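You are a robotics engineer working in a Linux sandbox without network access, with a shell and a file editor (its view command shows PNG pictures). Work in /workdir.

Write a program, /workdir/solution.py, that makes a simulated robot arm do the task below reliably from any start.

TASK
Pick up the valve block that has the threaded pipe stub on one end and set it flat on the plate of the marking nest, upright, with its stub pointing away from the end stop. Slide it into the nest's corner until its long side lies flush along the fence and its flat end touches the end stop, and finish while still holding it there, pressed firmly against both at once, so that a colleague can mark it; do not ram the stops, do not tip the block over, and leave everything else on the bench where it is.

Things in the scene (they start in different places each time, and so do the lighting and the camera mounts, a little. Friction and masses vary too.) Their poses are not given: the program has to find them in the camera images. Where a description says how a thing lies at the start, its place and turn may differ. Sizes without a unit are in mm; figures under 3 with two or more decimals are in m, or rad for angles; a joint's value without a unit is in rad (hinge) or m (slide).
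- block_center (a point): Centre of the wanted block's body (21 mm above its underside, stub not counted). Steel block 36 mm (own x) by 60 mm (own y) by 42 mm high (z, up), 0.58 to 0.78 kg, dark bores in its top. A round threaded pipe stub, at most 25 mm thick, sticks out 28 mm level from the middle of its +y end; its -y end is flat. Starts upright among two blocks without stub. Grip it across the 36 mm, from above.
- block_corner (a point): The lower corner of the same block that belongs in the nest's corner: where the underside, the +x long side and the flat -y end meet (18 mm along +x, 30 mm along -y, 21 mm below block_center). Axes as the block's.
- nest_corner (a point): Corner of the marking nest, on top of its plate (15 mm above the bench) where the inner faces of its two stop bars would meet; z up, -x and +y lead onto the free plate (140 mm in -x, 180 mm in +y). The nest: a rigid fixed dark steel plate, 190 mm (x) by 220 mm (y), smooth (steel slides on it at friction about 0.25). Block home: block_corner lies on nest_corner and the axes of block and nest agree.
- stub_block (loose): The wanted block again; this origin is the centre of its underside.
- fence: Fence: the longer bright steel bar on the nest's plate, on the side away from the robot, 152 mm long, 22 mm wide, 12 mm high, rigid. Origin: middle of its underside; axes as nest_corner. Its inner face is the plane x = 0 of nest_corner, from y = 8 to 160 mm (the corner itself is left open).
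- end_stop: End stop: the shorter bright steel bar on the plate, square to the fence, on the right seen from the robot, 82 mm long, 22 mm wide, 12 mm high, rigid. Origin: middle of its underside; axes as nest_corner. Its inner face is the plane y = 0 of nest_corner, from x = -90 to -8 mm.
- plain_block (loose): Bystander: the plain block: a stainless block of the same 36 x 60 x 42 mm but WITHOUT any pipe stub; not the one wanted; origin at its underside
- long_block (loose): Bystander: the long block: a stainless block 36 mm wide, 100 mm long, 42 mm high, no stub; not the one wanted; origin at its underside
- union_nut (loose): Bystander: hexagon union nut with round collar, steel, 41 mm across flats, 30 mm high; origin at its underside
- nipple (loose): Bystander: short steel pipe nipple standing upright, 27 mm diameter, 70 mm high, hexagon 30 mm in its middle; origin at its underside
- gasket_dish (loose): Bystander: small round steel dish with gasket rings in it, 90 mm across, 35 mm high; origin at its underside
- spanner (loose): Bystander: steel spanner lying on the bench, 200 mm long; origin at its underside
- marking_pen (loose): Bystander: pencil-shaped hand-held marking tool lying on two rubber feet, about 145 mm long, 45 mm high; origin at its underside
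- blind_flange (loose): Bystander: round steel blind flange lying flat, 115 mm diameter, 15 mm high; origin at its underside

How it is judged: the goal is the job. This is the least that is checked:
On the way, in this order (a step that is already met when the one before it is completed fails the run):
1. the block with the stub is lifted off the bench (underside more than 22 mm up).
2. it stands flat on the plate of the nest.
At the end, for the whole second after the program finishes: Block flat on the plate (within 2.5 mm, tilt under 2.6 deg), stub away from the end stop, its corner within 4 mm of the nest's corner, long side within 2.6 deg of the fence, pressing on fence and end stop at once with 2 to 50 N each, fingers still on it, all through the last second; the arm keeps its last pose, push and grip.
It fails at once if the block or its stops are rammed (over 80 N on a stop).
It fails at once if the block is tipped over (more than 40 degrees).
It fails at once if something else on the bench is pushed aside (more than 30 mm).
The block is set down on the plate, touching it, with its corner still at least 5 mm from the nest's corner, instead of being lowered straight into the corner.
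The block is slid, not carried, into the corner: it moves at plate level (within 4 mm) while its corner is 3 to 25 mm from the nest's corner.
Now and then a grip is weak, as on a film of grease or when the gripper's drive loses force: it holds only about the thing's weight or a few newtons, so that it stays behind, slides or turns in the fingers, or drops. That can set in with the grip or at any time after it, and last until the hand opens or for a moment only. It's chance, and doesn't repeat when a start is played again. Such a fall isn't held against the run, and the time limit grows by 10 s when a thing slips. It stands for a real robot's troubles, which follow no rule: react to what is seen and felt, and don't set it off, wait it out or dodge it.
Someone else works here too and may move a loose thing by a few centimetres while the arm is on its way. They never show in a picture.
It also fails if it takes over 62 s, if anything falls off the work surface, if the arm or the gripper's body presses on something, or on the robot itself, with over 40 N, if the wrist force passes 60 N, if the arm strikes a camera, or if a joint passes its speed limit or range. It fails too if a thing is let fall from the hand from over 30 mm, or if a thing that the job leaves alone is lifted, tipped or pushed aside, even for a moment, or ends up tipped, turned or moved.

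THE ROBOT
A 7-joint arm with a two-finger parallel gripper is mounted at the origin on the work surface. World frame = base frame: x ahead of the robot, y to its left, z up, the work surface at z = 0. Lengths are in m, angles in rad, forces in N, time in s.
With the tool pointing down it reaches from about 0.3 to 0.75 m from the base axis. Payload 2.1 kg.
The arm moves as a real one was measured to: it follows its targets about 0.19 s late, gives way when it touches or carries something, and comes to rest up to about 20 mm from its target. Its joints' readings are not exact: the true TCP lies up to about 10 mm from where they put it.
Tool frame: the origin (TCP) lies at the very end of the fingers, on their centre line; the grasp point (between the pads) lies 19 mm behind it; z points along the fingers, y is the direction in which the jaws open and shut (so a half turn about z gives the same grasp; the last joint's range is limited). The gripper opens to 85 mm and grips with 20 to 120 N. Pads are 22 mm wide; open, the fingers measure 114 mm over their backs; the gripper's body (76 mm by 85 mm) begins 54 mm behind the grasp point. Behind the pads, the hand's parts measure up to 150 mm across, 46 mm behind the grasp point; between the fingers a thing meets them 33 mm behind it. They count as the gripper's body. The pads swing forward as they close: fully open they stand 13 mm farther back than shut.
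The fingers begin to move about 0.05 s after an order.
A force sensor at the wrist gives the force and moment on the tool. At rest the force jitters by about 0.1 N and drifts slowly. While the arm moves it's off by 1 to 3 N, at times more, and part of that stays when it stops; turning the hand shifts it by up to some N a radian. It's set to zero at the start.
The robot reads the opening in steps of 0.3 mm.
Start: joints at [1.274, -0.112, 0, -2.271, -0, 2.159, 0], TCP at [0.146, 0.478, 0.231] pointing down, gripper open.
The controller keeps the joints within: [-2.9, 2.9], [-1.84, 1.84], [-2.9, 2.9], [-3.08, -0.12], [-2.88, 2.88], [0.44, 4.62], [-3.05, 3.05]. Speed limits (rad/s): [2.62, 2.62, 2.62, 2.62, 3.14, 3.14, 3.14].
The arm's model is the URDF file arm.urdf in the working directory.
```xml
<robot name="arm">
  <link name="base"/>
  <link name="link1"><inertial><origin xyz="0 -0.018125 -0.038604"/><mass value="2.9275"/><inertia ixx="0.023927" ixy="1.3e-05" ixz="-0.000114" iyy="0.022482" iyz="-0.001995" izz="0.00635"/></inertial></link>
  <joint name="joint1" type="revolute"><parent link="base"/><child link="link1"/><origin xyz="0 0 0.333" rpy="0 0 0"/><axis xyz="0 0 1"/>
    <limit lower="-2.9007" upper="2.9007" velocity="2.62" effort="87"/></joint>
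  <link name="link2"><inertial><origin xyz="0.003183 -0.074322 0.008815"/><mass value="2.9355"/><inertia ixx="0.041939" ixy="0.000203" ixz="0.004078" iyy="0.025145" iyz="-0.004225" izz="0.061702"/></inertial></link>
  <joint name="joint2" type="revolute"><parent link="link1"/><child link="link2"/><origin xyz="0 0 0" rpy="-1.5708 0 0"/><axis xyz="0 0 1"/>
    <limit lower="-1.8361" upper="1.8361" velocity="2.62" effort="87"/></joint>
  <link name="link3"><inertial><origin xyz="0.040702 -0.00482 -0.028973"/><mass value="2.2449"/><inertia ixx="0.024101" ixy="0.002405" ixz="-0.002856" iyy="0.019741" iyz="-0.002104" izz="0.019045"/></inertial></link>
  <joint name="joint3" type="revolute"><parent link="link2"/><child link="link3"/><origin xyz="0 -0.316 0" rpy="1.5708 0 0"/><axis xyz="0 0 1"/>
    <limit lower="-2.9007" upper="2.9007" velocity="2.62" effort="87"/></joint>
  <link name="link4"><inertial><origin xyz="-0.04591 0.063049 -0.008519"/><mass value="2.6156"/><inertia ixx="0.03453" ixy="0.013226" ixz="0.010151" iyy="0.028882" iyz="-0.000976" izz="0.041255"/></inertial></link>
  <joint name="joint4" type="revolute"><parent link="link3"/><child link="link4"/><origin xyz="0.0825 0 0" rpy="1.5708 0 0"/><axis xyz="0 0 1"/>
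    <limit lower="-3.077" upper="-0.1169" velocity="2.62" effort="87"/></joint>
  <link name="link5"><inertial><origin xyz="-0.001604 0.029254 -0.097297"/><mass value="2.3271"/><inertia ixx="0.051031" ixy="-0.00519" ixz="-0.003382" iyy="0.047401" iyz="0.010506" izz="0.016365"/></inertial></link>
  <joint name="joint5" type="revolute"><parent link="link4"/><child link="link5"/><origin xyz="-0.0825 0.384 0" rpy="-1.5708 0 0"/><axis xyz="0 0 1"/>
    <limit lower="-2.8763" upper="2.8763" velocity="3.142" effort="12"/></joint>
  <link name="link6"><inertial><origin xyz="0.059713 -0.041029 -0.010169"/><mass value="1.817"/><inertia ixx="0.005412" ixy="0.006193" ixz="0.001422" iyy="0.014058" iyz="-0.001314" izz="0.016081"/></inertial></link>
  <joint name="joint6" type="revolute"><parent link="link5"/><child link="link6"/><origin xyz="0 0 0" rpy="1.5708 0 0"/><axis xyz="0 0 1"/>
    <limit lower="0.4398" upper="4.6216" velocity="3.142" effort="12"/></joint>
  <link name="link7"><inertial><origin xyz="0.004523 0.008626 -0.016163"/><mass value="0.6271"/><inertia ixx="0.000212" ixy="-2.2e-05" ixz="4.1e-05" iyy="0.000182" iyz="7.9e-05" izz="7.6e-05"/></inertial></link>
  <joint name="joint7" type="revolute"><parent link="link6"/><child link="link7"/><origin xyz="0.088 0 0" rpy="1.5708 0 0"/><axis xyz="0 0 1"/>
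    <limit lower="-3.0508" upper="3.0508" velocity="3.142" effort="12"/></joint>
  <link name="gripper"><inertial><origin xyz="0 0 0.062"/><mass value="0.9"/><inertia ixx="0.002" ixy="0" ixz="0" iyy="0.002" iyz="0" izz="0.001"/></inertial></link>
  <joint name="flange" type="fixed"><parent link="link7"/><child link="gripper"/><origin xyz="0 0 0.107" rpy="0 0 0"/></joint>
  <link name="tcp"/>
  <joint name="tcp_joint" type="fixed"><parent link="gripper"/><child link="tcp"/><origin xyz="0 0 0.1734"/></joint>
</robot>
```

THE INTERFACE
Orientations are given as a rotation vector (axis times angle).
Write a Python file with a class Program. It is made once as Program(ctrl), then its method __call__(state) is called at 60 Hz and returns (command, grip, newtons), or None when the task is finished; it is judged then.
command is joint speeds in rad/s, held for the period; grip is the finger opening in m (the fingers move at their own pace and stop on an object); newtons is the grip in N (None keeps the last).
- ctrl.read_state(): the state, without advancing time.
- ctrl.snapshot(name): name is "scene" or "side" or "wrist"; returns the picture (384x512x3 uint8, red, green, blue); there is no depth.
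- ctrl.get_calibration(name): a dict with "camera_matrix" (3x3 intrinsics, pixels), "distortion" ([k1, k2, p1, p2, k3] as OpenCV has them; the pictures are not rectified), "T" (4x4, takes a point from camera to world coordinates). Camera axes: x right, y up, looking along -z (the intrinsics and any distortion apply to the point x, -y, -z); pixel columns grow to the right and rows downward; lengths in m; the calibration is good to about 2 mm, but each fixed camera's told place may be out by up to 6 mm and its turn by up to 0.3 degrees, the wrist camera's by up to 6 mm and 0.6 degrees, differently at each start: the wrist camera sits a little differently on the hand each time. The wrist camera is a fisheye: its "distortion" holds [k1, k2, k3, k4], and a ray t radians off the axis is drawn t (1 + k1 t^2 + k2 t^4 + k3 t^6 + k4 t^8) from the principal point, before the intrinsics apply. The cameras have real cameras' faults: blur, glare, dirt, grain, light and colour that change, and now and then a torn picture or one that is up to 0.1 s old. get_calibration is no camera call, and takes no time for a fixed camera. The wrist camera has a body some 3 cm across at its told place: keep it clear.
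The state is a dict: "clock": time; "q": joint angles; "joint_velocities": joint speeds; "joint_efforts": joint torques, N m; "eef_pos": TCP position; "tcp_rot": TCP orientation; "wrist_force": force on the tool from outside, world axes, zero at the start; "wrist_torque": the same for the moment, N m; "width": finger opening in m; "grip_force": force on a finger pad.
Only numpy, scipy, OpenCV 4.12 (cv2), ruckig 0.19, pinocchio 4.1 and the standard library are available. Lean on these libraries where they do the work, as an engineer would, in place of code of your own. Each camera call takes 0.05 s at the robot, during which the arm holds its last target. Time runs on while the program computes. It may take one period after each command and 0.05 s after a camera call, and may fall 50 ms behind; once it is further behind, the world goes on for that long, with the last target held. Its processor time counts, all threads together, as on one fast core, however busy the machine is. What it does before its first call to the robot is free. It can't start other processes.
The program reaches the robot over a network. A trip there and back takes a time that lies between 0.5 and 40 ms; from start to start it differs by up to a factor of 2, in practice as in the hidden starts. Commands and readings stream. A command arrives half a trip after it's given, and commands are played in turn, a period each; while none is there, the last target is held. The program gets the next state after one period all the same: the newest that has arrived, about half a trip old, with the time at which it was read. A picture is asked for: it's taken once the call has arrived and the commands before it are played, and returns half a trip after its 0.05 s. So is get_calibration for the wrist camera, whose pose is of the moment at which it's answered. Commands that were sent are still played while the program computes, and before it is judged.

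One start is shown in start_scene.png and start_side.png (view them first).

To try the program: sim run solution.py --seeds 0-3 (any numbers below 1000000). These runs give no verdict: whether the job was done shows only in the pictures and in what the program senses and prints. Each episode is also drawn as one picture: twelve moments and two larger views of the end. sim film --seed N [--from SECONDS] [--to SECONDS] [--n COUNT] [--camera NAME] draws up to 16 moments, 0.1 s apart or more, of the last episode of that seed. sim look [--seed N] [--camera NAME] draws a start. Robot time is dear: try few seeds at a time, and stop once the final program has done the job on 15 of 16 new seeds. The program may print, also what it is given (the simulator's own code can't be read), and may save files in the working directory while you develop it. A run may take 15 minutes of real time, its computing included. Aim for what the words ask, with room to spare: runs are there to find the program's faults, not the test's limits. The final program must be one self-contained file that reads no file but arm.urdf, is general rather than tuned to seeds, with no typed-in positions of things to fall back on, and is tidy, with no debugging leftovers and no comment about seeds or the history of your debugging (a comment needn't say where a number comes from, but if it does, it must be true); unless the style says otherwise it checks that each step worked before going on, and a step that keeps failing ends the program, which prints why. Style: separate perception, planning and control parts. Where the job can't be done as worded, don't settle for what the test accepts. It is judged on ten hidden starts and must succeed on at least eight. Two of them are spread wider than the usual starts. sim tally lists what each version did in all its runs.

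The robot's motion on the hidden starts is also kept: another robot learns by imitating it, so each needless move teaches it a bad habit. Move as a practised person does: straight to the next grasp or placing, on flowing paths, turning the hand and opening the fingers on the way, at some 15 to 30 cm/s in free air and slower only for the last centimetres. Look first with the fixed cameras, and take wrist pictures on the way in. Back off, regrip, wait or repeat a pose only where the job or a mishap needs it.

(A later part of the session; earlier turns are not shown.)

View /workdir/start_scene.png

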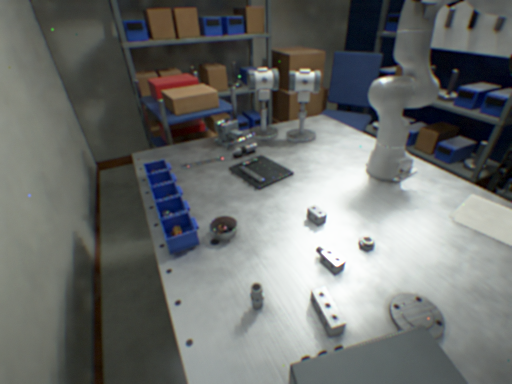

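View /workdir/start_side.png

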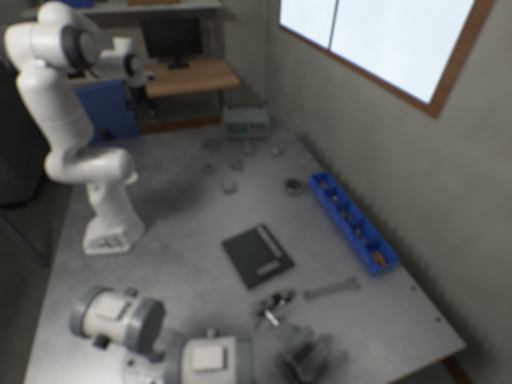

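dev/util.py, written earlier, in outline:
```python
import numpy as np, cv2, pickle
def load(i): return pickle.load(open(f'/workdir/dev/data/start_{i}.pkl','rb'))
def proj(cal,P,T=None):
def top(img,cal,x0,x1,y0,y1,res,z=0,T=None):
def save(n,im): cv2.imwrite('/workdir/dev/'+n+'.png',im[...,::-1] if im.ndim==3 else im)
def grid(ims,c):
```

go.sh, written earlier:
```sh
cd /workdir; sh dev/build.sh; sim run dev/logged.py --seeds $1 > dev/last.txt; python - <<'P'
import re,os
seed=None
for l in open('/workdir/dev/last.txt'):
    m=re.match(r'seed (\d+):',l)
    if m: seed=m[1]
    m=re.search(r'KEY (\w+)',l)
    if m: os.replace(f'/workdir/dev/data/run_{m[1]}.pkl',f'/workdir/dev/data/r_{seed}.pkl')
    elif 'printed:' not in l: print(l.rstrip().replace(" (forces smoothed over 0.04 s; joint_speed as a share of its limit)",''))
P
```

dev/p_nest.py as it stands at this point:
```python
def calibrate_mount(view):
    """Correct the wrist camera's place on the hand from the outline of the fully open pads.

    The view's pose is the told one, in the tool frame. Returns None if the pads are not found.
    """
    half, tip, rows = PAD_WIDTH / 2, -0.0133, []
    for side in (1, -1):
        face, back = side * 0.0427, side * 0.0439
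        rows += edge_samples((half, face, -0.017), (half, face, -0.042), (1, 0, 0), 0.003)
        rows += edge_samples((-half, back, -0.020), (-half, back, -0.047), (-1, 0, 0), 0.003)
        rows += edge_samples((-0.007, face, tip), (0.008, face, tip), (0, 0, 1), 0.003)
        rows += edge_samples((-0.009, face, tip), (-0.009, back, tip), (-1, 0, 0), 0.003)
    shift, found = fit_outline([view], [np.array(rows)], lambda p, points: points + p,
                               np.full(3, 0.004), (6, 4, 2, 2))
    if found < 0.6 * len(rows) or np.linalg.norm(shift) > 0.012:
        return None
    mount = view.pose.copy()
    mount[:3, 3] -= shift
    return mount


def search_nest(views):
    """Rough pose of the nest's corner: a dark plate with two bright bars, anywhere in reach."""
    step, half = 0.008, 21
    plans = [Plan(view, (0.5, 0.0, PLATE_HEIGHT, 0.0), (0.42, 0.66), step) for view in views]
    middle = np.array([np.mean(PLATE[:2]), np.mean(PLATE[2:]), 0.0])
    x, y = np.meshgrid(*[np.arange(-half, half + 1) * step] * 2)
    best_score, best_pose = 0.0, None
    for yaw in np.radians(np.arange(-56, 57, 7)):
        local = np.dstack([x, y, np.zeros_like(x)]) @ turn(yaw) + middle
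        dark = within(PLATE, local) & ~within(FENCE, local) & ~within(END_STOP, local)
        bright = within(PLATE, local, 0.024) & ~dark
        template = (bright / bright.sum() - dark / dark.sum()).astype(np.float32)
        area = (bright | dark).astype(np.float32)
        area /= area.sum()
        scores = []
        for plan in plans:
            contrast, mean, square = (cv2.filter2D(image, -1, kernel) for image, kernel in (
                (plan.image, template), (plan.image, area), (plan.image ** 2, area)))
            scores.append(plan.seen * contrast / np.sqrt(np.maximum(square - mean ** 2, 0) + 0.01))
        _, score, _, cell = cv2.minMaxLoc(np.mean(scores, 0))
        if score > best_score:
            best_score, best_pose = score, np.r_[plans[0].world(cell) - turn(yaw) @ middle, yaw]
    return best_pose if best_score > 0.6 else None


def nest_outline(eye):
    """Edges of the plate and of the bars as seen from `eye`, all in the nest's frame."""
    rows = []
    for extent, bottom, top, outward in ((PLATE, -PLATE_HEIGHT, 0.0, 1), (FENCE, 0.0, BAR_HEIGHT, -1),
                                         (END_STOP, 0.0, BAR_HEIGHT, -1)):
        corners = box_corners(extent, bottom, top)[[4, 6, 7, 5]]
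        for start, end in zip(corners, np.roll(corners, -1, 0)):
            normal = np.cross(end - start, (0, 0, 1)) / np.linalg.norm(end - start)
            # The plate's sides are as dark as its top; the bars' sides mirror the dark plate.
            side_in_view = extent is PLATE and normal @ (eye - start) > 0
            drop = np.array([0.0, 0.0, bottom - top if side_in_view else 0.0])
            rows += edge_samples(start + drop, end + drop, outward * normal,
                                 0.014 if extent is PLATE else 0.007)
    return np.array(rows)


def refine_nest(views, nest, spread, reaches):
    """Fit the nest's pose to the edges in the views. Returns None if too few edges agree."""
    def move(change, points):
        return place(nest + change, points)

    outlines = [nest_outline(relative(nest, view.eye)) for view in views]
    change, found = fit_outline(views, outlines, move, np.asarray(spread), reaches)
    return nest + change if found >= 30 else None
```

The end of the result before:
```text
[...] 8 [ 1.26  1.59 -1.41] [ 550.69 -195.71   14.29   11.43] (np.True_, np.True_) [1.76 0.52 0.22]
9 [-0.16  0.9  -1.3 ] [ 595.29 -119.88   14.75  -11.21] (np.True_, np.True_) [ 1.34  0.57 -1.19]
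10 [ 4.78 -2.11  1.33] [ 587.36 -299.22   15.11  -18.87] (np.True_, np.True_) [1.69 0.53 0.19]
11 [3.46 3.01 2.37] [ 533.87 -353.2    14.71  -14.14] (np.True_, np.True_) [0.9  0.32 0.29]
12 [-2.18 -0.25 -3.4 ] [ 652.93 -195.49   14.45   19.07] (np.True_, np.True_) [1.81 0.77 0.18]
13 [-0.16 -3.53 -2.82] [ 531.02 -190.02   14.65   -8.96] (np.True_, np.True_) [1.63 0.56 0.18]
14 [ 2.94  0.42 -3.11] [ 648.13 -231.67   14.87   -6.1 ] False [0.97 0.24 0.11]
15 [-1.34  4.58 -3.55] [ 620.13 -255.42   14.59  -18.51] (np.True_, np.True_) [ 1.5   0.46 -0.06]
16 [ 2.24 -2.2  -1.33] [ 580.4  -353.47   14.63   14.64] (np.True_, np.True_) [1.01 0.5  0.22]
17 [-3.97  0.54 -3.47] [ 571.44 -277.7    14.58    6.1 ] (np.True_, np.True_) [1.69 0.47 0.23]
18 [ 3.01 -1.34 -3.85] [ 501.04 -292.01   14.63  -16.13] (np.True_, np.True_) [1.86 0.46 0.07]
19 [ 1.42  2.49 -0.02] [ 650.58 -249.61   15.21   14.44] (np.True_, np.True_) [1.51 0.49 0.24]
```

```bash
cd /workdir/dev; sed -i 's/PAD_WIDTH \/ 2, -0.0133/PAD_WIDTH \/ 2, -0.0143/' p_nest.py; sh go.sh 7-13 2>&1 | grep -v drawn; cat > paths.py <<'E'
import sys
from util import *
ims=[]
for s in sys.argv[1:]:
    d=pickle.load(open(f'/workdir/dev/data/r_{s}.pkl','rb')); L=d['log']; h=np.array([l['hand'] for l in L]); t=np.array([l['clock'] for l in L]); w=np.array([l['width'] for l in L])
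    im=np.full((230,1900,3),255,'u1'); P=lambda a,b,c:cv2.polylines(im,[(np.c_[a,b]*16).astype('i4')],False,c,1,cv2.LINE_AA,4)
    P(5+(.5-h[:,1])*350,225-(h[:,0]-.12)*350,(0,0,0))
    dist=np.r_[0,np.cumsum(np.linalg.norm(np.diff(h[:,:2],axis=0),axis=1))]; P(340+dist*450,220-h[:,2]*900,(0,0,200))
    v=np.linalg.norm(np.gradient(h[:,:3],t+1e-9*np.arange(len(t)),axis=0),axis=1); x=950+t*55
    P(x,220-v*500,(200,0,0)); P(x,120-h[:,3]*35,(0,150,0)); P(x,220-w*1000,(150,150,150)); P(x,220-np.linalg.norm([l['wrist_force'] for l in L],axis=1)*4,(200,140,0))
    for k in range(17): cv2.line(im,(950+55*k,222),(950+55*k,229),(0,0,0))
    cv2.putText(im,s,(2,16),0,.6,(0,0,0),2); im[-1]=0; ims.append(im)
    f=L[-1]; print(s,'lean',np.degrees(f['lean']).round(1),'felt',f['felt'].round(2),'max cpu',np.sort([l['cpu'] for l in L])[-3:].round(3),'pics',len(d['pics']))
save('a',np.vstack(ims))
E
python paths.py 7 8 9 10 11 12 13
```

View /workdir/dev/a.png

```text
seed 7: ran (7.75 s, 0.25 s of it while the program computed)
  peaks: {'wrist_N': 1.27, 'joint_speed': 0.21}
    Giving up at 6.4 s: the block with the stub could not be made out from close by.
seed 8: ran (11.57 s, 0.25 s of it while the program computed)
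  peaks: {'wrist_N': 22.36, 'joint_speed': 0.22}; upsets: ['stub_block was moved 16 mm at 2.3 s']
    Seated at 10.2 s, pushing 14 N toward the fence and 15 N toward the end stop; seen 5.5 mm and 0.2 deg from home.
seed 9: ran (7.92 s, 0.52 s of it while the program computed)
  peaks: {'wrist_N': 1.17, 'joint_speed': 0.38}; upsets: ['stub_block was moved 22 mm at 2.0 s']
    Giving up at 6.6 s: the block with the stub could not be made out from close by.
seed 10: ran (12.72 s, 0.25 s of it while the program computed)
  peaks: {'wrist_N': 25.46, 'joint_speed': 0.61}
    Seated at 11.4 s, pushing 17 N toward the fence and 16 N toward the end stop; seen 2.1 mm and 0.6 deg from home.
seed 11: ran (11.41 s, 0.24 s of it while the program computed)
  peaks: {'wrist_N': 22.67, 'joint_speed': 0.22}
    Seated at 10.1 s, pushing 15 N toward the fence and 16 N toward the end stop; seen 3.6 mm and 0.3 deg from home.
seed 12: ran (11.26 s, 0.28 s of it while the program computed)
  peaks: {'wrist_N': 22.02, 'joint_speed': 0.66}
    Seated at 9.9 s, pushing 14 N toward the fence and 14 N toward the end stop; seen 1.5 mm and 0.4 deg from home.
seed 13: ran (13.98 s, 0.24 s of it while the program computed)
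  peaks: {'wrist_N': 25.43, 'joint_speed': 0.4}; upsets: ['stub_block was moved 32 mm at 1.4 s']
    At 7.1 s the block had moved in the fingers.
    Seated at 12.6 s, pushing 18 N toward the fence and 16 N toward the end stop; seen 0.8 mm and 0.0 deg from home.
7 run
7 lean [0. 0. 0.] felt [0. 0. 0. 0. 0. 0.] max cpu [0.053 0.071 0.379] pics 15
8 lean [-0.1  0.4 -0. ] felt [ 13.98 -15.44 -13.76  -0.15  -0.22  -0.04] max cpu [0.058 0.062 0.361] pics 10
9 lean [0. 0. 0.] felt [0. 0. 0. 0. 0. 0.] max cpu [0.069 0.076 0.382] pics 15
10 lean [-1.3  0.2 -0.5] felt [ 17.33 -16.29 -15.32  -0.2   -0.32  -0.08] max cpu [0.061 0.064 0.359] pics 12
11 lean [-0.2 -0.4 -0. ] felt [ 14.71 -15.77 -14.12  -0.29  -0.09  -0.31] max cpu [0.047 0.055 0.505] pics 10
12 lean [-0.8 -0.1 -0. ] felt [ 14.45 -14.47 -13.04  -0.11  -0.06  -0.14] max cpu [0.049 0.059 0.447] pics 10
13 lean [-0.9 -0.3 -0.2] felt [ 17.53 -16.18 -15.74  -0.16  -0.32  -0.13] max cpu [0.051 0.055 0.405] pics 15
```

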